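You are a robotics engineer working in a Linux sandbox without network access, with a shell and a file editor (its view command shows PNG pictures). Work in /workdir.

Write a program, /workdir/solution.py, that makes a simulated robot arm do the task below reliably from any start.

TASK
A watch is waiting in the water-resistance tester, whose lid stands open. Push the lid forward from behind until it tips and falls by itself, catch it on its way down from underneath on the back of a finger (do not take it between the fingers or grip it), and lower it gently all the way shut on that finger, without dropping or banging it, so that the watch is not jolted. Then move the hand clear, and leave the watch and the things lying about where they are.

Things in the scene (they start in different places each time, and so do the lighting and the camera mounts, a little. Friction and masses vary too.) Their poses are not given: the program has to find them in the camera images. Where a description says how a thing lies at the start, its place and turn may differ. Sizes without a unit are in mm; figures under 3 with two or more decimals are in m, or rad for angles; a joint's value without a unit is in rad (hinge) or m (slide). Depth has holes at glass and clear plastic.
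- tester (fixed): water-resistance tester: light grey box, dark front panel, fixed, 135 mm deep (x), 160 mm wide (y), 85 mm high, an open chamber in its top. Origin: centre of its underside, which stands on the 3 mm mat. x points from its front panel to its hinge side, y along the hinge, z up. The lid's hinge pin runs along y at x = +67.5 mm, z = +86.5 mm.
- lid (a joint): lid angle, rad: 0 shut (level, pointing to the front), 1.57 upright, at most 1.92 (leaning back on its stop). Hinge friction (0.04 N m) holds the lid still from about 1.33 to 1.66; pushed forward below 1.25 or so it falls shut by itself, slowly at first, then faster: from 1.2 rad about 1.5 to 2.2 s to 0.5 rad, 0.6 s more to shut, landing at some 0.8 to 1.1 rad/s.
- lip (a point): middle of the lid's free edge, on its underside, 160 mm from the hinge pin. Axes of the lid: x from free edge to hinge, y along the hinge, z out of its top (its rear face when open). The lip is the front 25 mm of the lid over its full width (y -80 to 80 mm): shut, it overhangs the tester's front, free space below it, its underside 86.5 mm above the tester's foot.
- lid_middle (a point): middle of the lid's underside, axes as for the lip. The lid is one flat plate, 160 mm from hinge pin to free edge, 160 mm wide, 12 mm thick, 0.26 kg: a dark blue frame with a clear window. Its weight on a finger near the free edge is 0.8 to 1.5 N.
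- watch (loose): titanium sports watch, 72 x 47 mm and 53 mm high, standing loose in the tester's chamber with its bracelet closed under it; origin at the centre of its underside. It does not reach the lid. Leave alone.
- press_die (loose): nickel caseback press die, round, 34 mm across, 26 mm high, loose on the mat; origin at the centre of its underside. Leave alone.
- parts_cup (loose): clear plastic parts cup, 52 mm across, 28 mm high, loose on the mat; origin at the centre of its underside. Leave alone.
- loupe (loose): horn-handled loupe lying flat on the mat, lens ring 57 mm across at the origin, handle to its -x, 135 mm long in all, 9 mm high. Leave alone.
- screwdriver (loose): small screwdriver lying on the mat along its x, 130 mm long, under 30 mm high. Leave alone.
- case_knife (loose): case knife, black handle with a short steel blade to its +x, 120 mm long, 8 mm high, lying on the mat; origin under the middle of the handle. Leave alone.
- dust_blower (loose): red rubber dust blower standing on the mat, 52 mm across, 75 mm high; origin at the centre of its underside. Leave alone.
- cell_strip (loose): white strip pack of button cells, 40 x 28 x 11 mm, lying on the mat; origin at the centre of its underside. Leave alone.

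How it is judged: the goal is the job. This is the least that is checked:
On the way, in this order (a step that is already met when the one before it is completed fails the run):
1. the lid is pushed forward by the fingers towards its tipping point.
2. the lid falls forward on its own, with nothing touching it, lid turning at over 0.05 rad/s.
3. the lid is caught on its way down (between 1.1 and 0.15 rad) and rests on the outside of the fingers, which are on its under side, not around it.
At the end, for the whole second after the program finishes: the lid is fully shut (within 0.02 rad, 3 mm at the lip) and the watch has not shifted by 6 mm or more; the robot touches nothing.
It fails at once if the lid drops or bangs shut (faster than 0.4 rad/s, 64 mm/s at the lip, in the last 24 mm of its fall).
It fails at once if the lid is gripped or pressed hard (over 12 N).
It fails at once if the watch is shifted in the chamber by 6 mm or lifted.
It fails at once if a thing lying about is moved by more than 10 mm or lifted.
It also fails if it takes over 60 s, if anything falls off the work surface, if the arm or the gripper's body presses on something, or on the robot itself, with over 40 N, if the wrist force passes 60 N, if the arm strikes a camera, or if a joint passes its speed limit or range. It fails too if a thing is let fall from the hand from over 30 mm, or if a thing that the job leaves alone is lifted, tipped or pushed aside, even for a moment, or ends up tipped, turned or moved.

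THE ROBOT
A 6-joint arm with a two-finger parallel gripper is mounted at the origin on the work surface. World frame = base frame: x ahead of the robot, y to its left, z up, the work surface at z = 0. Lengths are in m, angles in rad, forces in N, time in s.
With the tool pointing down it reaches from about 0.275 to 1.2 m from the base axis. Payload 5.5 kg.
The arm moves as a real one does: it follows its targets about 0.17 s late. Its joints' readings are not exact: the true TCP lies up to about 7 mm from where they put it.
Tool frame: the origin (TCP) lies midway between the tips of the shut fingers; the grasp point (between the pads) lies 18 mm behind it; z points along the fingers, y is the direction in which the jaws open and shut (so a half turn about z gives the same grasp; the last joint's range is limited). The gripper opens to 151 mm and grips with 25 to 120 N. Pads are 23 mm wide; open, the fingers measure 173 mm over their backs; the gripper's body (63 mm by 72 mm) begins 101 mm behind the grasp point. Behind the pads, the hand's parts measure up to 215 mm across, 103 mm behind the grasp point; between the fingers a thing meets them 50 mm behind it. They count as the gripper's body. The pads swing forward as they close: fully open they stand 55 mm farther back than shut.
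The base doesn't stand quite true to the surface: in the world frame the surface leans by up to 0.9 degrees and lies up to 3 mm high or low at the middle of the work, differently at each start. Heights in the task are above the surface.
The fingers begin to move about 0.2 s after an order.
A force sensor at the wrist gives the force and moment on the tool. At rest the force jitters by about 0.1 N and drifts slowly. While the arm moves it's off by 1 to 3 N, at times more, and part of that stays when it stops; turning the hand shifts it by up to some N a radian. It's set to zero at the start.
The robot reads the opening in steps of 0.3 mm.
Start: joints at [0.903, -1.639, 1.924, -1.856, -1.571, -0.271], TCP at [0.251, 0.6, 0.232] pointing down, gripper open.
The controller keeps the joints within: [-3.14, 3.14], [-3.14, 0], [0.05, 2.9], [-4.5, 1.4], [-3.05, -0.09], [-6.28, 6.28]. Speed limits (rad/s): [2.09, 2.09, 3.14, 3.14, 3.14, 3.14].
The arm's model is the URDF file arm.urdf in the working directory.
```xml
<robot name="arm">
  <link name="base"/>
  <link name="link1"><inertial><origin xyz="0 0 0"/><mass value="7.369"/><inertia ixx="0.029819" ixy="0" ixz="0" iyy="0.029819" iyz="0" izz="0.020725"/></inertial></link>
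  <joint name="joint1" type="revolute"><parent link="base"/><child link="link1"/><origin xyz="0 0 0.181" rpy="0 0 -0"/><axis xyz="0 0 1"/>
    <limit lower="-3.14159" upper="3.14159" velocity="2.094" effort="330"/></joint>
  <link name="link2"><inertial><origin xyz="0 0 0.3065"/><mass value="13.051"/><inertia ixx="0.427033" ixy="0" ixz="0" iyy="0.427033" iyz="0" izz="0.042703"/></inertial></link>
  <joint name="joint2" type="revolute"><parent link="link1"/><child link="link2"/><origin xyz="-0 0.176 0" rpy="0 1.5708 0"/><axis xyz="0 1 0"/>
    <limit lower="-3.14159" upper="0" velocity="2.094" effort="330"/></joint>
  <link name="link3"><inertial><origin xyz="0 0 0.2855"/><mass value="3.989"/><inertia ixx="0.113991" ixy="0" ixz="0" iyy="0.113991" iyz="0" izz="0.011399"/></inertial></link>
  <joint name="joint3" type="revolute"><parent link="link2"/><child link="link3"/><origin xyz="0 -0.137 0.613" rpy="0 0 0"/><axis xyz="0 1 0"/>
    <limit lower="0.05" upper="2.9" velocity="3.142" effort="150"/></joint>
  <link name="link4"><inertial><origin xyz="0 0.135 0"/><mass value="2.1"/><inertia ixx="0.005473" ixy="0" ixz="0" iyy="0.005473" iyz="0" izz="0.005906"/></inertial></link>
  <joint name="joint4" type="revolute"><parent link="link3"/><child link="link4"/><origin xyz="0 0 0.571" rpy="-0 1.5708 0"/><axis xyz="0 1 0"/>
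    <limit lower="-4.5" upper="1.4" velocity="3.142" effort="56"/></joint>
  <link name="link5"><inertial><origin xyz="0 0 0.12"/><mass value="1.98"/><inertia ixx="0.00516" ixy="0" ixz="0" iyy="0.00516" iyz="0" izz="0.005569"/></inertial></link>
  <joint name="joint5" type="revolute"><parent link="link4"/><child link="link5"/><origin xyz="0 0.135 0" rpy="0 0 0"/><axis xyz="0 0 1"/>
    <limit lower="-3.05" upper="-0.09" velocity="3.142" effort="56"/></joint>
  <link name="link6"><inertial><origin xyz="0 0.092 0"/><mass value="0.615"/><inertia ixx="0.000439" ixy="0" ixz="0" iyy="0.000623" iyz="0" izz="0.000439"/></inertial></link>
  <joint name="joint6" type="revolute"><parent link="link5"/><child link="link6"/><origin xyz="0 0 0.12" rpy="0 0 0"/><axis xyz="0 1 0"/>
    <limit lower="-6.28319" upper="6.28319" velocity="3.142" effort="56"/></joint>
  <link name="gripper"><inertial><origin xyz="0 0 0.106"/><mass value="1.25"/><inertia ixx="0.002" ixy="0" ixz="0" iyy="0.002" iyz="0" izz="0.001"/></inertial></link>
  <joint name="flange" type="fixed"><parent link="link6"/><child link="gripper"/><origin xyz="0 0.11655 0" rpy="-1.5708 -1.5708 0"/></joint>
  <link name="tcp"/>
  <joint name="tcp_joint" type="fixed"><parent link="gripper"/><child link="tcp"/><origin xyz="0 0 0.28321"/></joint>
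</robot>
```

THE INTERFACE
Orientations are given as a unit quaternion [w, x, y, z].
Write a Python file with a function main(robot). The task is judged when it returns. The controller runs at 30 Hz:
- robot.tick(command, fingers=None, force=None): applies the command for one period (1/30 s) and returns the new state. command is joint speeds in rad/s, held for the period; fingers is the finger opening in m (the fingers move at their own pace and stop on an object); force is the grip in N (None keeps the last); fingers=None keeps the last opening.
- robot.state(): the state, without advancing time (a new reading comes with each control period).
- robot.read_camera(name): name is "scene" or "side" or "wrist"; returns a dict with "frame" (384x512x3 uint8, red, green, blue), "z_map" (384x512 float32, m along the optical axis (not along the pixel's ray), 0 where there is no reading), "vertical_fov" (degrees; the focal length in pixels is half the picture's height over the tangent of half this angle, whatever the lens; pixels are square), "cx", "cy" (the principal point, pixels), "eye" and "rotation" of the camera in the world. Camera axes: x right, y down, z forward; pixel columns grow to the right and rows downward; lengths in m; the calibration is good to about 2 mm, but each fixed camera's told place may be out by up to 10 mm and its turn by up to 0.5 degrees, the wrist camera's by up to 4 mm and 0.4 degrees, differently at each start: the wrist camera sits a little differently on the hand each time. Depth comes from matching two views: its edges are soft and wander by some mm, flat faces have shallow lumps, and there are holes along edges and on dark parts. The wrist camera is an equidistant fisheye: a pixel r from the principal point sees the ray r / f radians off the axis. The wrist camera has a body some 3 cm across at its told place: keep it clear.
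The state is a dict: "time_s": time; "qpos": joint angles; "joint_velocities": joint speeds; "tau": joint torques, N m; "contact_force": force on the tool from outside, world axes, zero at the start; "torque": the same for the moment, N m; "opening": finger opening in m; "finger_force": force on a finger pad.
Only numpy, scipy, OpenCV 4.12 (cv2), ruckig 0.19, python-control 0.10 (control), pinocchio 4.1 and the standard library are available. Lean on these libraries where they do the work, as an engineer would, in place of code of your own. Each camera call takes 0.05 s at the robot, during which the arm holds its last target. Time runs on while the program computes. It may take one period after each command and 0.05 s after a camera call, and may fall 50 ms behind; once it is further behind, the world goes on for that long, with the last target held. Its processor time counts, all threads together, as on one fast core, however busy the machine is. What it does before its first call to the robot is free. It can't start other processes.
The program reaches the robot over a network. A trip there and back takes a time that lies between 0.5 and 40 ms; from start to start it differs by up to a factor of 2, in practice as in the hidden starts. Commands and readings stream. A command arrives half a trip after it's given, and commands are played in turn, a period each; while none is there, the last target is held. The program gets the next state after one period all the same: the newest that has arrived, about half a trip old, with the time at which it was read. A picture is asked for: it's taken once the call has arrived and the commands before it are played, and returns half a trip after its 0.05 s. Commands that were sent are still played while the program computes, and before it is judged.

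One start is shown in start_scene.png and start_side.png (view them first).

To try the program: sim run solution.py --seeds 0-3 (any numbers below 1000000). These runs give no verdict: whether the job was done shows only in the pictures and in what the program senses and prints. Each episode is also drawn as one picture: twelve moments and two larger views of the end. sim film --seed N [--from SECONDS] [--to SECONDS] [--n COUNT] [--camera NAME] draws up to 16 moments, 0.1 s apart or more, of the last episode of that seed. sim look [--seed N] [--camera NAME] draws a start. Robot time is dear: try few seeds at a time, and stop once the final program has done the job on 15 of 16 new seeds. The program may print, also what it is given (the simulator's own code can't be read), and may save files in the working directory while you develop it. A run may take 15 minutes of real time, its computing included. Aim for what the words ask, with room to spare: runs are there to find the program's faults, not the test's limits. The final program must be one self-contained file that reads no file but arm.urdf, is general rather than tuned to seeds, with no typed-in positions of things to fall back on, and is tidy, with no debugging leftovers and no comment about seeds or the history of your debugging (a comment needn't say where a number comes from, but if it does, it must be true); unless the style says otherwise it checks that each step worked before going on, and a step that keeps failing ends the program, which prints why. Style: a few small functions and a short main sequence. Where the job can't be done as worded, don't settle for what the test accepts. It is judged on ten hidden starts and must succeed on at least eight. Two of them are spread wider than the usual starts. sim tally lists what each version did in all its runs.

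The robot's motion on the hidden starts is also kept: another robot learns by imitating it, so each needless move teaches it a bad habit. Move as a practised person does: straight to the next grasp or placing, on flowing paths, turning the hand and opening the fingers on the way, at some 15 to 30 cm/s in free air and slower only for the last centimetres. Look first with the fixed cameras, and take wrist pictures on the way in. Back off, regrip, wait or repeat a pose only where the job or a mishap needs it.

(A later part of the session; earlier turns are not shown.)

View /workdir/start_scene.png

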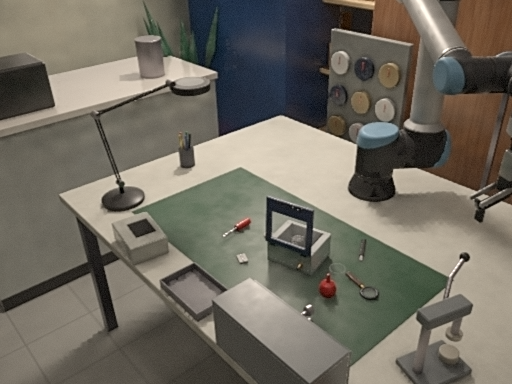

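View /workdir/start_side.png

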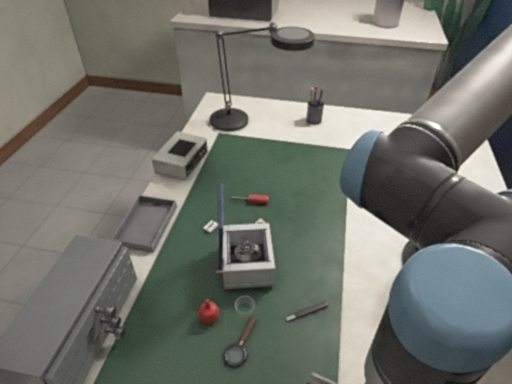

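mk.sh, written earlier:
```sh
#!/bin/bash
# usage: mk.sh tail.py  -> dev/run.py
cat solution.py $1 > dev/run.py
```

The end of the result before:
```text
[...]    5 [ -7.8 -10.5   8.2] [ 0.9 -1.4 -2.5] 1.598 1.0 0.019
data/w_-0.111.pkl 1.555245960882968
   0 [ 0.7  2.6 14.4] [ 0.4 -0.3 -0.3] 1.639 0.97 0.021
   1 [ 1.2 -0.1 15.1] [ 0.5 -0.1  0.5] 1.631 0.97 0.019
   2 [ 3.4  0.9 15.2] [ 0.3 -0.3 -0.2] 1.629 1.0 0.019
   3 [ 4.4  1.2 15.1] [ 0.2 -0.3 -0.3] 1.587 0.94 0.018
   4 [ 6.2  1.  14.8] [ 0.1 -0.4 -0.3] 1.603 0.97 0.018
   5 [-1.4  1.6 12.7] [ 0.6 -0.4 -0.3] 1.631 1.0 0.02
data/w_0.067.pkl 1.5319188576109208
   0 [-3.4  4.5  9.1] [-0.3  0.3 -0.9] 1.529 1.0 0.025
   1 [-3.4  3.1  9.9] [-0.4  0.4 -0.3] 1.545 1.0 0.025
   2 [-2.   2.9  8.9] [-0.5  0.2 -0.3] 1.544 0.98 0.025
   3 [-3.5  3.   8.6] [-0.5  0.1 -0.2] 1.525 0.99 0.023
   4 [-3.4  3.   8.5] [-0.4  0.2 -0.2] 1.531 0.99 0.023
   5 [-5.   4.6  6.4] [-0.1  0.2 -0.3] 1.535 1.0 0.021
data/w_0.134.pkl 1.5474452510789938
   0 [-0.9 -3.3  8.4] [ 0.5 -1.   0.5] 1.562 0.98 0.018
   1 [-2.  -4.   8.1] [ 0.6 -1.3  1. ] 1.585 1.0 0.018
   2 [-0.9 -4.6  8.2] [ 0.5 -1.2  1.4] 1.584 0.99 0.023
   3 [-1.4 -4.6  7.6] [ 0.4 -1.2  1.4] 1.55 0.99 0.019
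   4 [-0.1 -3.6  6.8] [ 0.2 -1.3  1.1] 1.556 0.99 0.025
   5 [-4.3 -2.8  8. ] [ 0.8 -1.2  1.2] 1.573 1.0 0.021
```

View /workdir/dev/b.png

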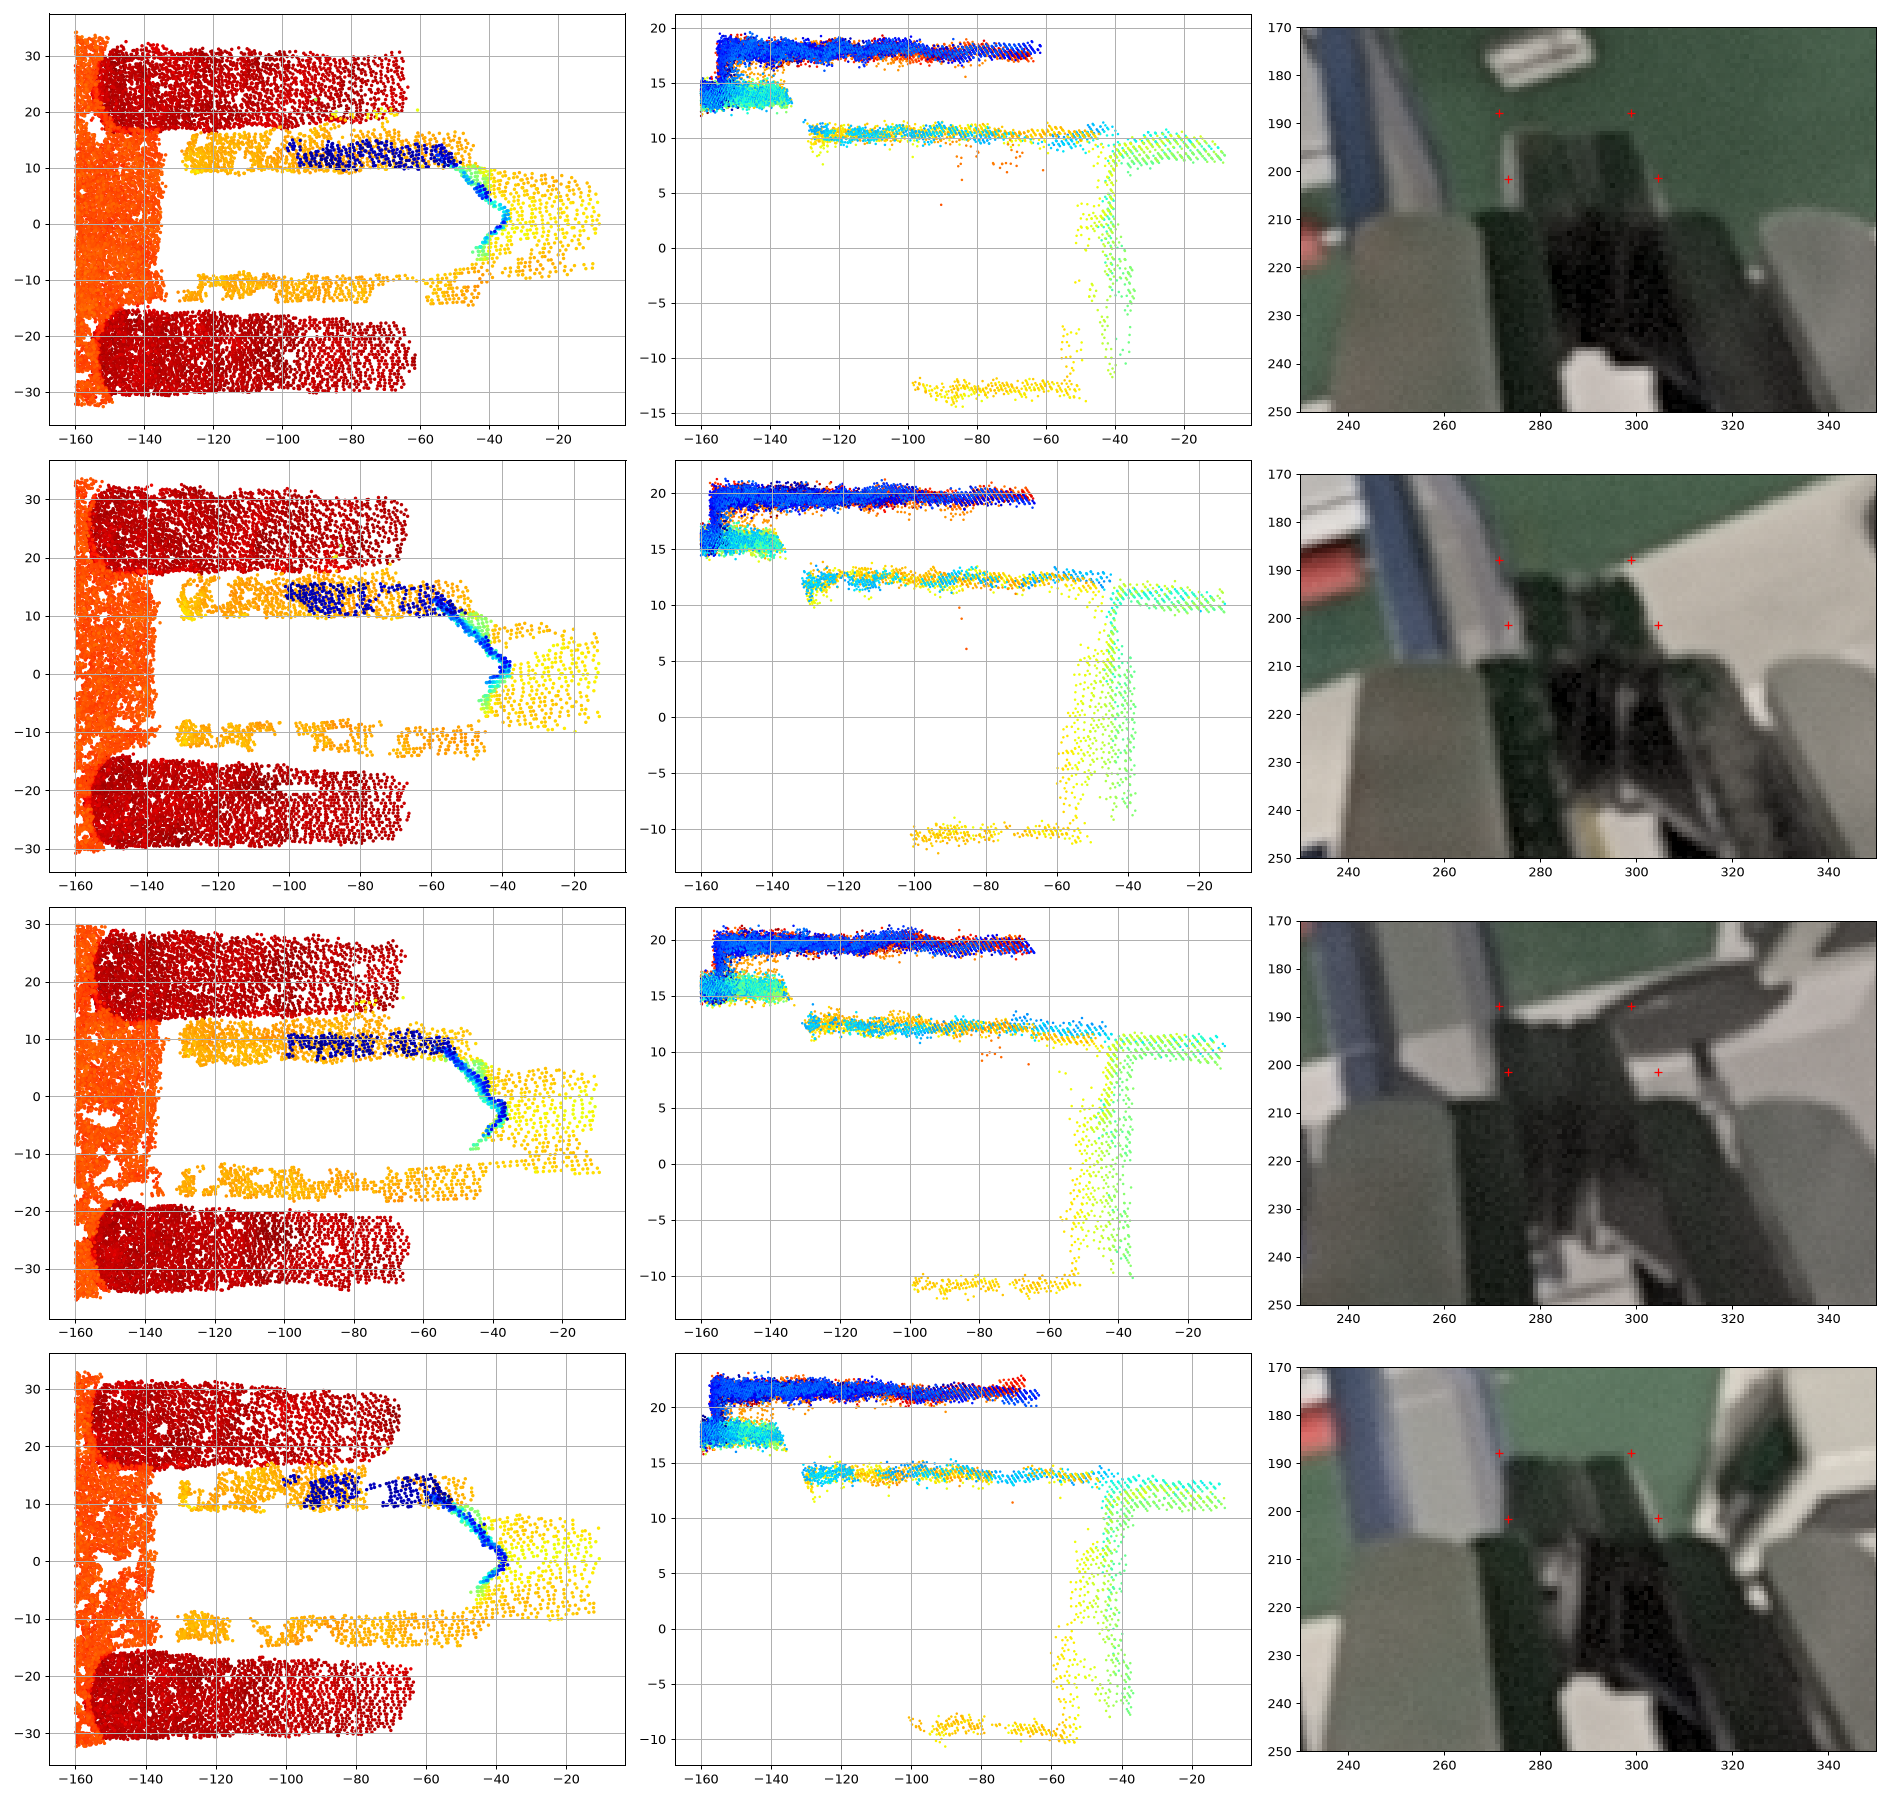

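```bash
cd /workdir; cat > solution.py <<'E'
"""Tip the tester's lid, catch it on the back of a finger and lower it shut.

The shut fingers come in from the side and work on a free corner of the lid: they push it
over from behind, slip round its edge while it starts to fall, and wait underneath. The hand
then turns about the hinge with the lid, so that the lid lies still on the finger.
"""
import os

os.environ["OMP_NUM_THREADS"] = os.environ["OPENBLAS_NUM_THREADS"] = "1"

import cv2
import numpy as np
import pinocchio as pin
from scipy.interpolate import CubicHermiteSpline
from scipy.spatial.transform import Rotation

cv2.setNumThreads(1)

DT = 1 / 30
FORCE_LIMIT = 10.0

# The tester, in its own frame. The lid's frame has its origin at the hinge.
BOX = np.array([0.135, 0.160, 0.085])
CHAMBER = np.array([0.100, 0.110, 0.085])
HINGE = np.array([0.0675, 0.0, 0.0865])
LID = np.array([0.160, 0.160, 0.012])
GOOD_FIT = 0.7                 # least share of depth points that must lie on the model

# The hand, in the tool frame; +y is the back of the finger that carries the lid.
TIP_X, TIP_Y = 0.0115, 0.011   # half sizes of the shut fingertips
TIP_CORNERS = np.array([[x, y, 0.0] for x in (-TIP_X, TIP_X) for y in (-TIP_Y, TIP_Y)])
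LINK_X = 0.0212                # flat face of the outer finger links, on the camera's side
WRIST_TO_TCP = 0.400
SHOULDER_OFFSET = 0.174

# How the finger meets the lid.
PITCH = np.radians(20)         # slope of the finger against the lid
REST_POINT = 0.019             # the lid's corner rests this far behind the fingertip
OVERLAP = 0.0145               # the finger reaches this far under the 25 mm lip
LOOK_FROM = 0.25               # the wrist picture is taken this far beside the tester's middle

# Lid angles.
PUSH_ROLL = 1.15               # while it pushes, the hand is turned as for this angle
RELEASES = (1.20, 1.14)        # the push ends here, at the first and the second try
CATCH = 0.60
BELOW_SHUT = (-0.06, -0.12)    # the finger sinks to here, at the first and the second try

MODEL = pin.buildModelFromUrdf("arm.urdf")
DATA = MODEL.createData()
TCP = MODEL.getFrameId("tcp")


class Failure(Exception):
    """A step did not work."""


def turn(axis, angle):
    return pin.utils.rotate(axis, float(angle))


def to_local(frame, points):
    return (points - frame.translation) @ frame.rotation


def camera_pose(picture):
    return pin.SE3(Rotation.from_quat(picture["rotation"], scalar_first=True).as_matrix(), np.array(picture["eye"]))


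# ---------------------------------------------------------------- moving

def forward(q):
    pin.framesForwardKinematics(MODEL, DATA, q)
    return DATA.oMf[TCP].copy()


def inverse(pose, q):
    for _ in range(20):
        error = pin.log6(forward(q).actInv(pose)).vector
        if np.linalg.norm(error) < 1e-5:
            return q
        q = q + np.linalg.solve(pin.computeFrameJacobian(MODEL, DATA, q, TCP), error)
    raise Failure("the hand's path is out of reach")


class Arm:
    """Streams TCP poses, one per period, with the fingers shut."""

    def __init__(self, robot):
        self.robot = robot
        self.state = robot.state()
        self.q = np.array(self.state["qpos"])
        self.camera_mount = forward(self.q).actInv(camera_pose(robot.read_camera("wrist")))

    def step(self, pose):
        q = inverse(pose, self.q)
        speed = (q - self.q) / DT
        if (np.any(np.abs(speed) > MODEL.velocityLimit)
                or np.any(q < MODEL.lowerPositionLimit) or np.any(q > MODEL.upperPositionLimit)):
            raise Failure("the hand's path is beyond a joint's range or speed")
        self.state = self.robot.tick(speed, fingers=0.0, force=25.0)
        self.q = q
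        if np.linalg.norm(self.state["contact_force"]) > FORCE_LIMIT:
            raise Failure("the hand met something in its way")

    def follow(self, path, frame):
        """Follow a path given in a frame, easing over from where the hand is if the frame was corrected."""
        former = forward(self.q) * path[0].inverse()
        for i, pose in enumerate(path[1:], 1):
            s = min(i * DT / 0.6, 1.0)
            self.step(pin.SE3.Interpolate(former, frame, s * s * (3 - 2 * s)) * pose)

    def hold(self):
        self.step(forward(self.q))


def glide(keys):
    """Poses, one per period, on a smooth path through (pose, speed) keys."""
    poses, speeds = zip(*keys)
    speeds = np.array(speeds)
    base = poses[-1].rotation
    values = np.array([np.r_[p.translation, pin.log3(p.rotation @ base.T)] for p in poses])
    chords = np.diff(values, axis=0)
    lengths = np.linalg.norm(chords[:, :3], axis=1)
    times = np.r_[0, np.cumsum(2 * lengths / (speeds[:-1] + speeds[1:]))]
    headings = chords / lengths[:, None]
    tangents = np.r_[headings[:1], headings[:-1] + headings[1:], headings[-1:]]
    tangents *= (speeds / np.linalg.norm(tangents[:, :3], axis=1))[:, None]
    samples = np.linspace(0, times[-1], round(times[-1] / DT) + 1)
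    return [pin.SE3(pin.exp3(v[3:]) @ base, v[:3]) for v in CubicHermiteSpline(times, values, tangents)(samples)]


# ---------------------------------------------------------------- seeing

def point_cloud(picture, fisheye=False):
    """World points of a picture, without the smeared ones along depth edges."""
    z = picture["z_map"]
    jump = cv2.morphologyEx(z, cv2.MORPH_GRADIENT, np.ones((3, 3), np.uint8))
    good = (z > 0) & (jump < (0.04 if fisheye else 0.025) * z)
    v, u = np.multiply(np.nonzero(good[::2, ::2]), 2)
    focal = z.shape[0] / 2 / np.tan(np.radians(picture["vertical_fov"]) / 2)
    xy = np.c_[u - picture["cx"], v - picture["cy"]] / focal
    if fisheye:
        off_axis = np.hypot(xy[:, :1], xy[:, 1:]) + 1e-9
        xy *= np.tan(off_axis) / off_axis
    return to_local(camera_pose(picture).inverse(), np.c_[xy, np.ones(len(xy))] * z[v, u, None])


def wrist_view(arm):
    """Points seen by the wrist camera, without the hand, and the camera's place.

    The finger links in the picture show how far the camera sits off its told place."""
    picture = arm.robot.read_camera("wrist")
    tool = camera_pose(picture) * arm.camera_mount.inverse()
    points = point_cloud(picture, fisheye=True)
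    x, y, z = to_local(tool, points).T
    hand = (np.abs(x) < 0.04) & (np.abs(y) < 0.06) & (z < 0.01)
    links = hand & (np.abs(z + 0.10) < 0.025) & (np.abs(y) > 0.012) & (x > 0)
    shift = np.zeros(3)
    if links.sum() > 100:
        shift[:2] = LINK_X - np.percentile(x[links], 60), -np.percentile(y[links], [2, 98]).mean()
    return points[~hand] + tool.rotation @ np.clip(shift, -0.006, 0.006), picture["eye"]


def levelled(points):
    """The points within the arm's reach, with z measured from the work surface."""
    points = points[(np.linalg.norm(points[:, :2], axis=1) < 1.0) & (points[:, 0] > 0.2)]
    design = np.c_[points[:, :2], np.ones(len(points))]
    height = points[:, 2]
    for band in (0.04, 0.015, 0.008):
        flat = np.abs(height) < band
        height = points[:, 2] - design @ np.linalg.lstsq(design[flat], points[flat, 2], rcond=None)[0]
    return np.c_[points[:, :2], height]


def search_tester(points):
    """Rough frame of the tester: the best match, from above, of a rim and a lid on edge."""
    cell, half = 0.008, 17
    edges = [np.arange(0.2, 1.0, cell), np.arange(-0.6, 0.6, cell)]
    layers = [np.histogram2d(*points[(points[:, 2] > low) & (points[:, 2] < high), :2].T, edges)[0] > 0
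              for low, high in ((0.06, 0.10), (0.13, 0.26))]
    top_view = np.dstack(layers).astype(np.float32)
    grid = np.moveaxis(np.mgrid[-half:half + 1, -half:half + 1], 0, -1) * cell
    best = (-np.inf,)
    for yaw in np.radians(np.arange(-75, 76, 7.5)):
        x, y = np.moveaxis(grid @ turn("z", yaw)[:2, :2], -1, 0)
        outside = np.maximum(np.abs(x) - BOX[0] / 2, np.abs(y) - BOX[1] / 2)
        rim = 1.0 * (np.abs(outside + 0.01) < 0.014) - 1.0 * (np.abs(outside - 0.03) < 0.015)
        lid = (np.abs(y) < LID[1] / 2) * (1.0 * (np.abs(x - HINGE[0] - 0.01) < 0.025) - 1.0 * (x < 0.03))
        score = cv2.matchTemplate(top_view, np.dstack([rim, lid]).astype(np.float32), cv2.TM_CCORR)
        best = max(best, (score.max(), yaw, *np.unravel_index(score.argmax(), score.shape)))
    _, yaw, i, j = best
    return pin.SE3(turn("z", yaw), np.array([edges[0][i + half] + cell / 2, edges[1][j + half] + cell / 2, 0]))


def faces(centre, size, outward=1):
    """The faces of a box (+x, +y, +z, -x, -y, -z), as rows of (low corner, high corner, normal)."""
    return np.array([[centre + (n - 1 + abs(n)) * size / 2, centre + (n + 1 - abs(n)) * size / 2, outward * n]
                     for n in np.r_[np.eye(3), -np.eye(3)]])


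BODY_FACES = np.r_[faces(BOX * [0, 0, 0.5], BOX)[:5],
                   faces(BOX * [0, 0, 0.5], CHAMBER, -1)[[0, 1, 3, 4]],
                   faces(np.zeros(3), np.array([1.0, 1.0, 0.0]))[[2]]]   # walls, chamber and mat
LID_FACES = faces(LID * [-0.5, 0, 0.5], LID)


def gaps(points, eye, model):
    """Vectors to the points from the nearest of the faces that look towards the eye."""
    low, high, _ = model[np.sum((eye - model[:, 0]) * model[:, 2], axis=1) > 0].transpose(1, 0, 2)
    gap = points[:, None] - np.clip(points[:, None], low, high)
    return gap[np.arange(len(points)), np.sum(gap ** 2, axis=2).argmin(axis=1)]


def near_tester(points, frame):
    """A sample of the points on and around the tester, without its chamber's contents."""
    local = to_local(frame, points)
    near = np.all(np.abs(local - [0, 0, 0.12]) < [0.15, 0.12, 0.15], axis=1)
    inside = np.all(np.abs(local[:, :2]) < CHAMBER[:2] / 2 - 0.012, axis=1) & (local[:, 2] < BOX[2])
    return points[near & ~inside][::np.sum(near) // 1200 + 1]


def fit_tester(points, eye, frame, angle):
    """Refine the tester's frame and lid angle by robust ICP; also gives the share of points that fit."""
    points = near_tester(points, frame)
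    for scale in np.geomspace(0.015, 0.002, 12):
        local, local_eye = to_local(frame, points), frame.actInv(eye)
        lid_frame = pin.SE3(turn("y", angle), HINGE)
        body = gaps(local, local_eye, BODY_FACES)
        lid = gaps(to_local(lid_frame, local), lid_frame.actInv(local_eye), LID_FACES) @ lid_frame.rotation.T
        on_lid = np.sum(lid ** 2, axis=1) < np.sum(body ** 2, axis=1)
        gap = np.where(on_lid[:, None], lid, body)
        distance = np.linalg.norm(gap, axis=1) + 1e-9
        normal = gap / distance[:, None]
        jacobian = np.c_[normal, np.cross(local, normal), on_lid * np.cross(local - HINGE, normal)[:, 1]]
        weighted = jacobian.T / (1 + (distance / scale) ** 2) ** 2
        step = np.linalg.solve(weighted @ jacobian + np.diag([1.0] * 3 + [0.01] * 4), weighted @ distance)
        frame, angle = frame * pin.exp6(step[:6]), angle + step[6]
    raised = local[:, 2] > 0.03
    return frame, angle, np.sum(distance[raised] < 0.006) / max(raised.sum(), 150)


def lid_angle(points, frame):
    """Angle of the raised lid, from the points in the space it sweeps; None if there are too few."""
    x, y, z = (to_local(frame, points) - HINGE).T
    radius = np.hypot(x, z)
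    swept = (np.abs(y) < LID[1] / 2 + 0.005) & (radius > 0.06) & (radius < LID[0]) & (z > 0.015)
    if swept.sum() < 15:
        return None
    return np.median(np.arctan2(z, -x)[swept] - LID[2] / 2 / radius[swept])


def find_tester(robot):
    """The tester's frame and lid angle, from the fixed camera that sees it best."""
    for _ in range(3):
        pictures = [robot.read_camera(name) for name in ("scene", "side")]
        clouds = [levelled(point_cloud(picture)) for picture in pictures]
        rough = search_tester(np.vstack(clouds))
        angle = lid_angle(np.vstack(clouds), rough)
        if angle is not None:
            fits = [fit_tester(cloud, picture["eye"], rough, angle) for cloud, picture in zip(clouds, pictures)]
            frame, angle, share = max(fits, key=lambda fit: fit[2])
            if share > GOOD_FIT:
                return frame, angle
    raise Failure("no tester with an open lid is to be seen")


def refine(arm, frame, angle):
    """The tester's frame and lid angle, from the wrist camera."""
    for _ in range(3):
        refined, seen, share = fit_tester(*wrist_view(arm), frame, angle)
        if share > GOOD_FIT:
            return refined, seen
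    raise Failure("the wrist camera does not see the tester as expected")


# ---------------------------------------------------------------- paths, in the tester's frame

class Finger:
    """Poses of the hand at the lid's free corner. Offsets are along the lid's axes."""

    def __init__(self, frame):
        # Pointing square to the arm's plane keeps the wrist off the table and the hand off the forearm.
        corner = np.array([-LID[0], LID[1] / 2, 0])
        x, y, _ = frame.act(HINGE + corner)
        sideways = WRIST_TO_TCP * np.cos(PITCH) - SHOULDER_OFFSET
        arm_plane = np.arctan2(y, x) + np.arcsin(sideways / np.hypot(x, y))
        yaw = np.arctan2(frame.rotation[1, 0], frame.rotation[0, 0])
        swing = turn("z", np.clip(arm_plane - yaw, np.radians(5), np.radians(70)))
        self.rotation = swing @ turn("x", np.pi / 2 + PITCH)
        self.away = swing[:, 1]
        self.corners = TIP_CORNERS @ self.rotation.T
        self.place = corner - self.rotation @ [0, TIP_Y, -REST_POINT]
        self.place[0] = -LID[0] + OVERLAP - self.corners[:, 0].max()

    def pose(self, angle, place, roll):
        return pin.SE3(turn("y", roll) @ self.rotation, HINGE + turn("y", angle) @ place)

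    def beneath(self, angle, offset=(0, 0, 0)):
        """The lid, at this angle, lies on the back of the finger."""
        return self.pose(angle, self.place + offset, angle)

    def behind(self, angle, offset=(0, 0, 0)):
        """The fingertip touches the rear face of the lid at this angle."""
        lowest = (self.corners @ turn("y", PUSH_ROLL - angle).T)[:, 2].min()
        return self.pose(angle, np.r_[self.place[:2] + [0.006, -0.004], LID[2] - lowest] + offset, PUSH_ROLL)


def reach_keys(finger, start, angle):
    """From the start, past the lid's side, to behind it."""
    entry = finger.behind(angle, (0, 0.075, 0.030))
    on_the_way = [pin.SE3(pin.SE3.Interpolate(start, entry, s).rotation,
                          (1 - s) * start.translation + s * entry.translation) for s in (0.12, 0.7)]
    return [(start, 0), (on_the_way[0], 0.27), (on_the_way[1], 0.28), (entry, 0.18),
            (finger.behind(angle, (0, 0.012, 0.022)), 0.11)]


def return_keys(finger, angle):
    """From the catching place, round the edge of a lid that has not fallen, to behind it."""
    return [(finger.beneath(CATCH), 0), (finger.beneath(CATCH + 0.25, (-0.036, 0.014, 0)), 0.22),
            (finger.behind(angle, (-0.040, 0.012, 0)), 0.18), (finger.behind(angle, (-0.015, 0.005, 0.020)), 0.10)]


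def tip_keys(finger, angle, release):
    """Push the lid over, then hurry round its edge to the catching place."""
    return [(finger.behind(a), speed) for a, speed in zip(np.linspace(angle - 0.03, release + 0.01, 3),
                                                          (0.08, 0.09, 0.07))] + [
        (finger.behind(release - 0.03, (-0.034, 0.012, 0)), 0.22),
        (finger.beneath(CATCH + 0.35, (-0.036, 0.014, 0)), 0.31),
        (finger.beneath(CATCH + 0.03, (-0.026, 0.010, 0)), 0.20),
        (finger.beneath(CATCH), 0)]


# ---------------------------------------------------------------- the steps

def tip_lid(arm, finger, frame, angle):
    """Reach behind the lid, looking on the way, tip it and get under it. Gives the refined frame."""
    start = frame.actInv(forward(arm.q))
    path = glide(reach_keys(finger, start, angle) + tip_keys(finger, angle, RELEASES[0]))
    look = next(i for i, pose in enumerate(path) if pose.translation[1] < LOOK_FROM)
    arm.follow(path[:look + 1], frame)
    frame, _ = refine(arm, frame, angle)
    arm.follow(path[look:], frame)
    return frame


def await_lid(arm, frame):
    """Watch the lid until it lies on the finger or has plainly stopped above it. Gives its angle."""
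    last, moved_at = np.inf, arm.state["time_s"]
    while arm.state["time_s"] < moved_at + 1.5:
        arm.hold()
        angle = lid_angle(wrist_view(arm)[0], frame)
        if angle is None or angle < CATCH - 0.2:
            raise Failure("the lid fell past the finger")
        if angle < last - 0.02:
            last, moved_at = angle, arm.state["time_s"]
        elif angle < CATCH + 0.12:
            break
    return angle


def catch_lid(arm, finger, frame):
    """Let the lid land on the finger, pushing it once more if it stays up. Gives the refined frame."""
    angle = await_lid(arm, frame)
    if angle > RELEASES[1] + 0.06:
        arm.follow(glide(return_keys(finger, angle) + tip_keys(finger, angle, RELEASES[1])), frame)
        angle = await_lid(arm, frame)
    if angle > CATCH + 0.12:
        raise Failure(f"the lid stays at {angle:.2f} rad and does not fall onto the finger")
    return refine(arm, frame, angle)[0]


def lower_lid(arm, finger, frame):
    """Carry the lid down until it is seen to be shut. Gives the angle that the finger has reached."""
    keys = [(CATCH, 0), (CATCH - 0.07, 0.07), (0.36, 0.07), (0.22, 0.032), (0.08, 0.028)]
    for depth in BELOW_SHUT:
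        arm.follow(glide([(finger.beneath(a), speed) for a, speed in keys + [(depth + 0.02, 0.028), (depth, 0)]]), frame)
        if refine(arm, frame, 0.0)[1] < 0.025:
            return depth
        keys = [(depth, 0)]
    raise Failure("the lid does not shut")


def withdraw(arm, finger, frame, depth):
    """Draw the finger out from under the lip, swinging the hand with the arm."""
    def out(distance, rise):
        pose = finger.beneath(depth, distance * finger.away + [0, 0, rise])
        return pin.SE3(turn("z", 1.5 * distance) @ pose.rotation, pose.translation)

    arm.follow(glide([(out(0, 0), 0), (out(0.04, 0.002), 0.17), (out(0.10, 0.035), 0)]), frame)


def main(robot):
    try:
        arm = Arm(robot)
        frame, angle = find_tester(robot)
        finger = Finger(frame)
        frame = tip_lid(arm, finger, frame, angle)
        frame = catch_lid(arm, finger, frame)
        depth = lower_lid(arm, finger, frame)
        withdraw(arm, finger, frame, depth)
        print("The lid is shut and the hand is clear.")
    except Failure as why:
        print(f"Stopped: {why}.")
E
cat > dev/log.py <<'E'

_main=main;_fit=fit_tester;_lid=lid_angle;LOG=dict(st=[],pics=[],fits=[],lids=[])
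class _R:
    def __init__(s,r):s.r=r;s.t=0
    def state(s):return s.r.state()
    def tick(s,c,**k):
        st=s.r.tick(c,**k);LOG['st'].append((c,st));s.t=st['time_s'];return st
    def read_camera(s,n):
        p=s.r.read_camera(n);LOG['pics'].append((s.t,n,p));return p
def fit_tester(*a):
    r=_fit(*a);LOG['fits'].append((RB.t,r[0].homogeneous,r[1],r[2]));return r
def lid_angle(*a):
    r=_lid(*a);LOG['lids'].append((RB.t,r));return r
def main(robot):
    import pickle
    global RB
    RB=_R(robot);_main(RB);np.set_printoptions(precision=1,suppress=True)
    F=pin.SE3(LOG['fits'][-1][1]);print('pose',F.translation*1e3,'yaw %.2f'%pin.log3(F.rotation)[2]);c=np.array([-.085,.07,.085])
    for t,f,a,sh in LOG['fits']:print(' fit t=%.2f'%t,(F.actInv(pin.SE3(f)).act(c)-c)*1e3,'lid %.3f share %.2f'%(a,sh))
    print(' lid',' '.join('%.2f:%.2f'%(t,a if a is not None else -9) for t,a in LOG['lids']))
    pickle.dump(LOG,open('data/r_%d_%d.pkl'%tuple(F.translation[:2]*1e3),'wb'))
E
dev/mk.sh dev/log.py; sim run dev/run.py --seeds 0-1
```

```text
seed 0: ran (12.72 s, 0.12 s of it while the program computed)
  peaks (forces smoothed over 0.04 s; joint_speed as a share of its limit): {'wrist_N': 3.5, 'joint_speed': 0.43}
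  printed:
    The lid is shut and the hand is clear.
    pose [ 584.8 -108.9   12.1] yaw -0.29
     fit t=0.00 [-13.1  -6.9 -16.4] lid 1.670 share 0.86
     fit t=0.00 [ -0.9  -2.8 -11.6] lid 1.635 share 0.95
     fit t=2.84 [3.8 0.6 2.2] lid 1.617 share 1.00
     fit t=7.23 [ 2.4 -0.1  1.7] lid 0.581 share 1.00
     fit t=10.10 [0. 0. 0.] lid -0.019 share 1.00
     lid 0.00:1.64 6.39:0.97 6.47:0.94 6.56:0.91 6.65:0.88 6.73:0.82 6.82:0.78 6.90:0.73 6.98:0.68 7.07:0.63 7.15:0.60 7.23:0.60
seed 1: ran (11.86 s, 0.14 s of it while the program computed)
  peaks (forces smoothed over 0.04 s; joint_speed as a share of its limit): {'wrist_N': 3.26, 'joint_speed': 0.42}
  printed:
    The lid is shut and the hand is clear.
    pose [570.2  69.9   8.9] yaw 0.16
     fit t=0.00 [ 6.9 -4.6 -7.7] lid 1.497 share 0.93
     fit t=0.00 [-3.9 -5.  -9.2] lid 1.570 share 0.98
     fit t=2.09 [ 1.6 -0.8 -0.1] lid 1.577 share 0.99
     fit t=6.38 [ 2.2 -0.4  0.3] lid 0.579 share 1.00
     fit t=9.24 [-0. -0. -0.] lid -0.022 share 1.00
     lid 0.00:1.58 5.28:1.04 5.37:1.02 5.45:0.99 5.53:0.97 5.62:0.94 5.70:0.91 5.78:0.87 5.87:0.84 5.95:0.80 6.03:0.75 6.12:0.71 6.21:0.67 6.29:0.62 6.38:0.62
seed 0 drawn, picture: /workdir/pics/film_15_0.png
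seed 1 drawn, picture: /workdir/pics/film_15_1.png
2 run
```

View /workdir/pics/film_15_0.png

```bash
cd /workdir; sim film --seed 0 --from 4.4 --to 11.9 --n 16 --camera wrist; sim film --seed 0 --from 4.4 --to 11.9 --n 16 --camera side
cat > dev/pl.py <<'E'
import sys,time,pickle,glob;sys.path[:0]=['dev','.']
from solution import *
import matplotlib; matplotlib.use('Agg'); import matplotlib.pyplot as plt
N=sys.argv[1:];fig,ax=plt.subplots(3,len(N),figsize=(10*len(N),14),squeeze=False)
for i,n in enumerate(N):
    L=pickle.load(open(n,'rb'));F=pin.SE3(L['fits'][-1][1]);t=np.array([s['time_s'] for c,s in L['st']])
    X=np.array([F.actInv(forward(s['qpos'])).translation for c,s in L['st']])-HINGE
    ax[0,i].plot(t,[s['contact_force'] for c,s in L['st']]);ax[0,i].grid()
    ax[1,i].plot(t,np.arctan2(X[:,2],-X[:,0]),t,np.hypot(X[:,0],X[:,2])*10,t,X[:,1]*10);ax[1,i].plot(*np.array(L['lids'][1:]).T,'k.');ax[1,i].set_ylim(-.3,2.1);ax[1,i].grid()
    ax[2,i].plot(t[1:],np.linalg.norm(np.diff(X,axis=0),axis=1)/np.diff(t));ax[2,i].grid()
plt.tight_layout();plt.savefig('dev/a.png',dpi=90)
E
python dev/pl.py data/r_*
```

View /workdir/dev/a.png

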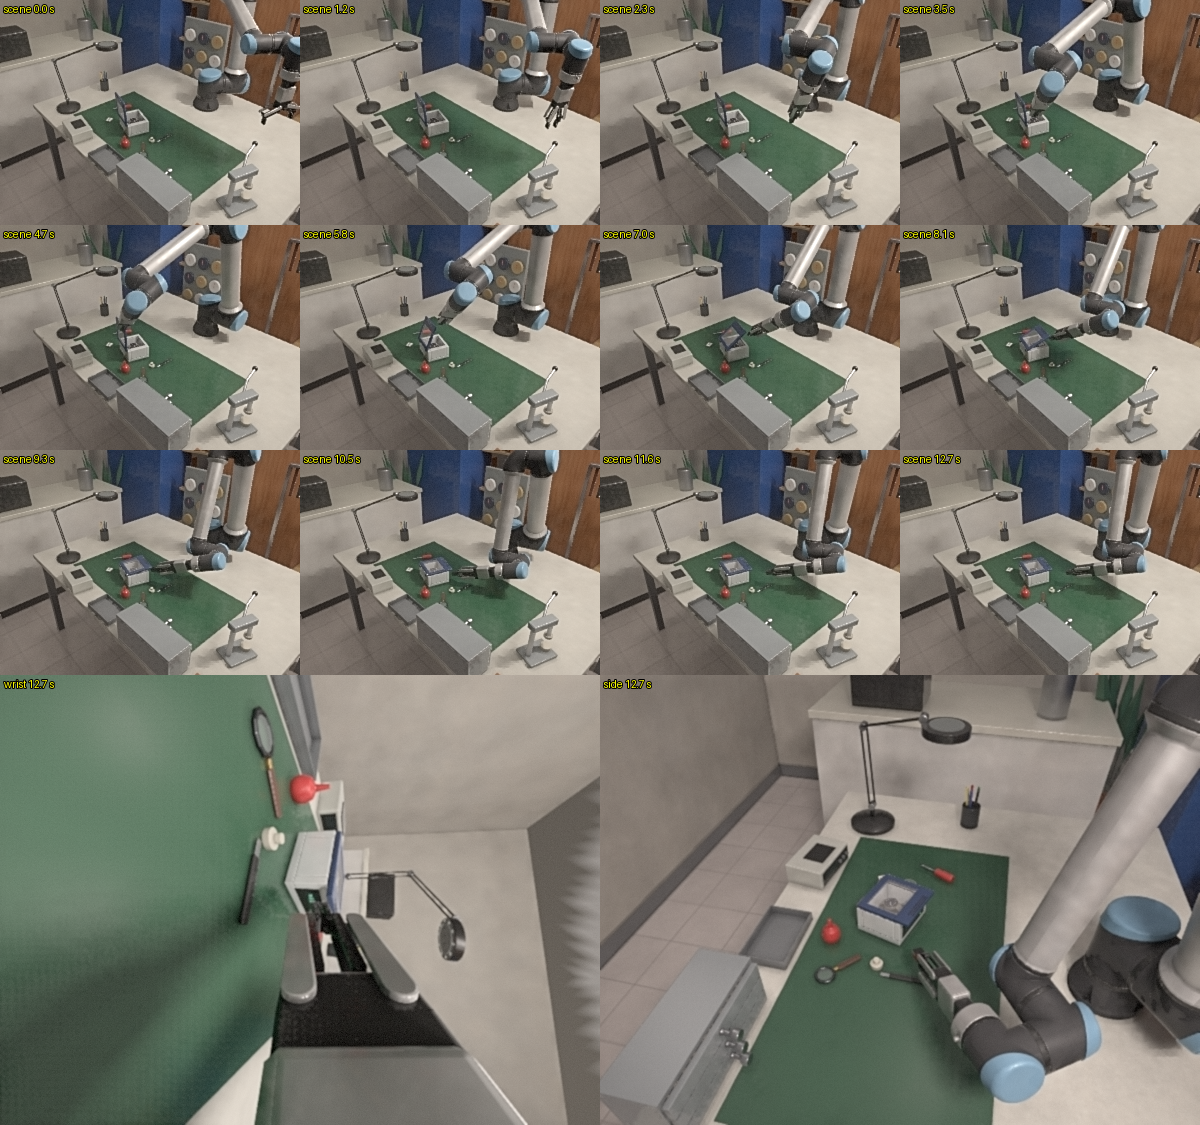

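```text
picture: /workdir/pics/part_0_0.png
picture: /workdir/pics/part_1_0.png
```

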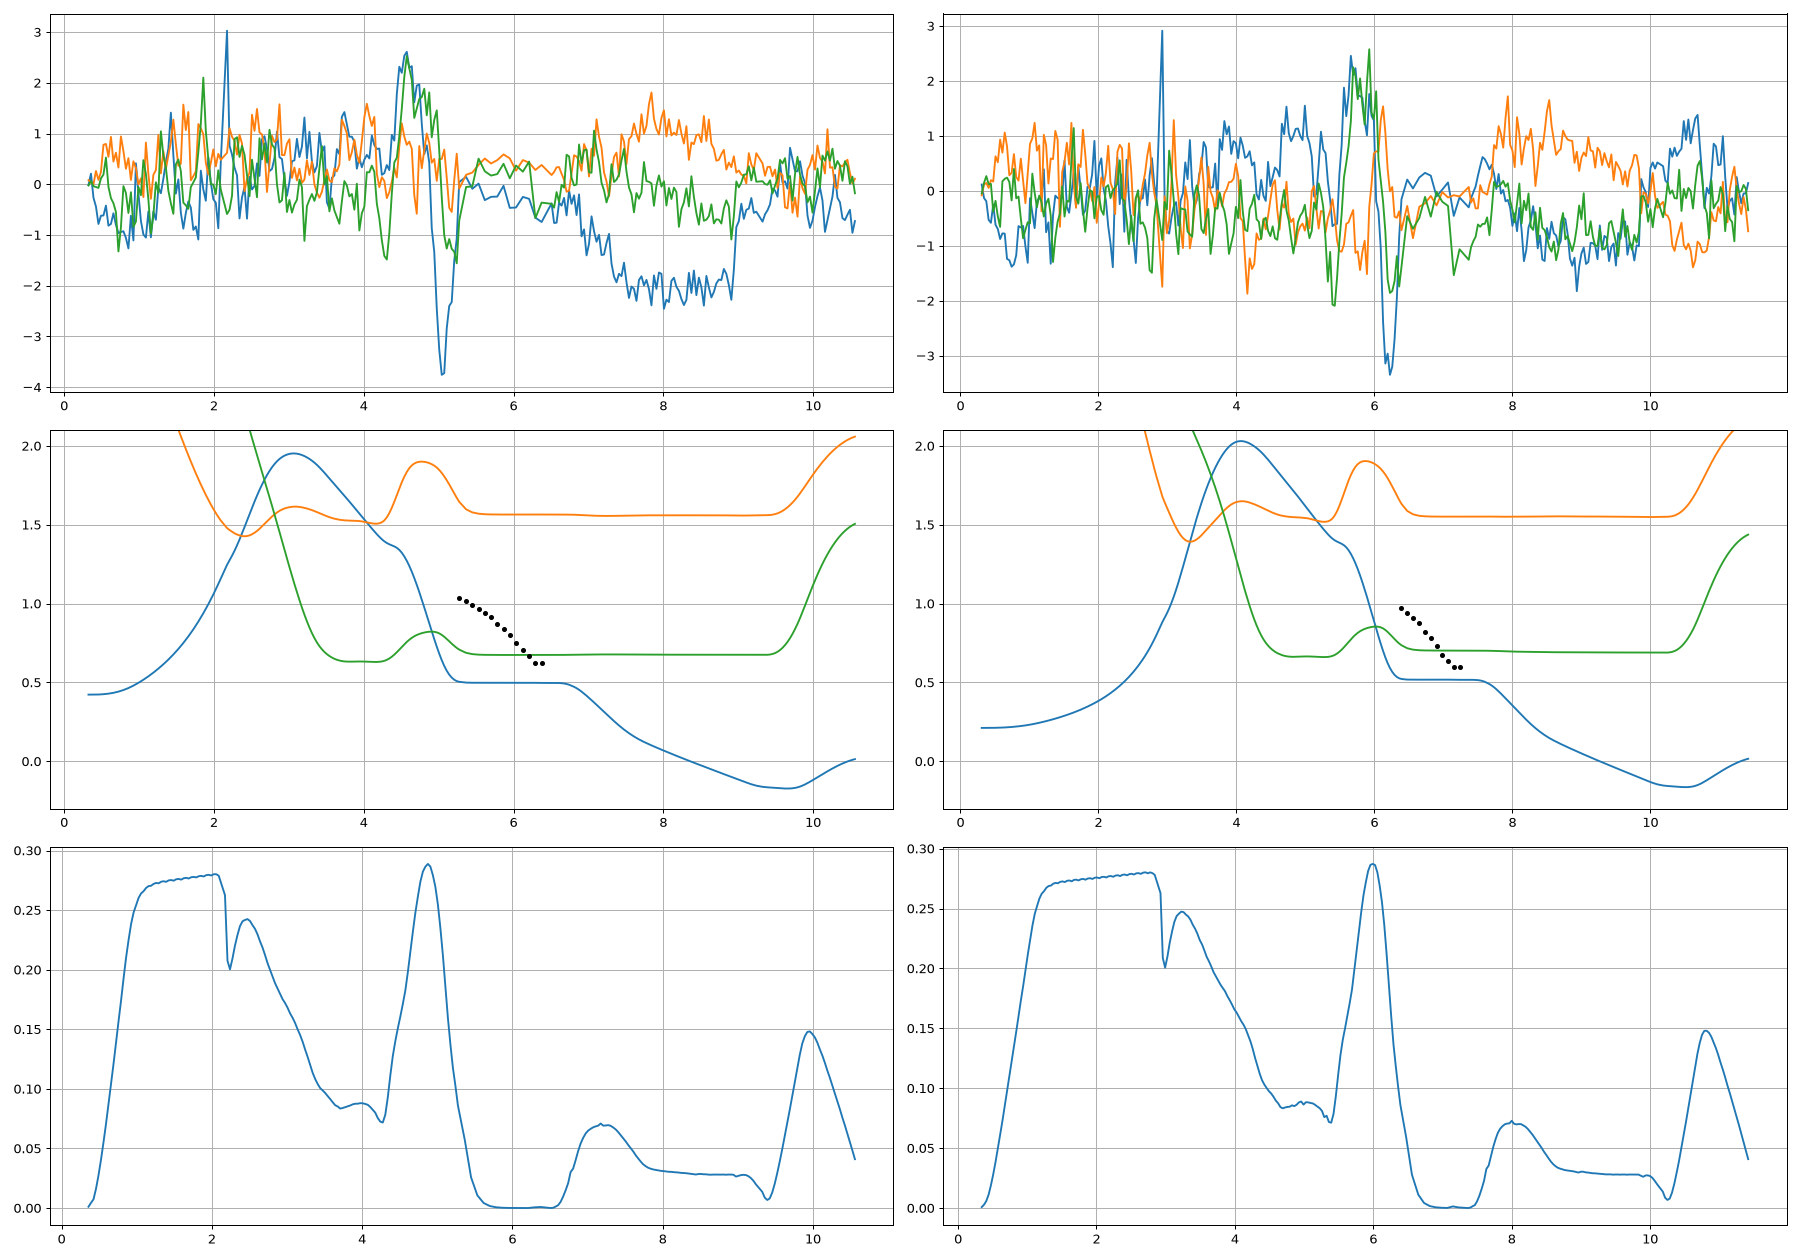

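View /workdir/pics/part_0_0.png

```bash
cd /workdir; cat > dev/z.py <<'E'
import sys,pickle,cv2,numpy as np
r=[]
for n in sys.argv[1:]:
    L=pickle.load(open(n,'rb'));P=[p for t,k,p in L['pics'] if k=='wrist']
    r.append(np.hstack([cv2.resize((255*(p['frame'][110:250,200:380]/255)**.7).astype('u1'),None,fx=3.5,fy=3.5,interpolation=cv2.INTER_CUBIC) for p in (P[-6],P[-2],P[-1])]))
cv2.imwrite('dev/b.png',np.vstack(r)[...,::-1])
E
python dev/z.py data/r_*
```

View /workdir/dev/b.png

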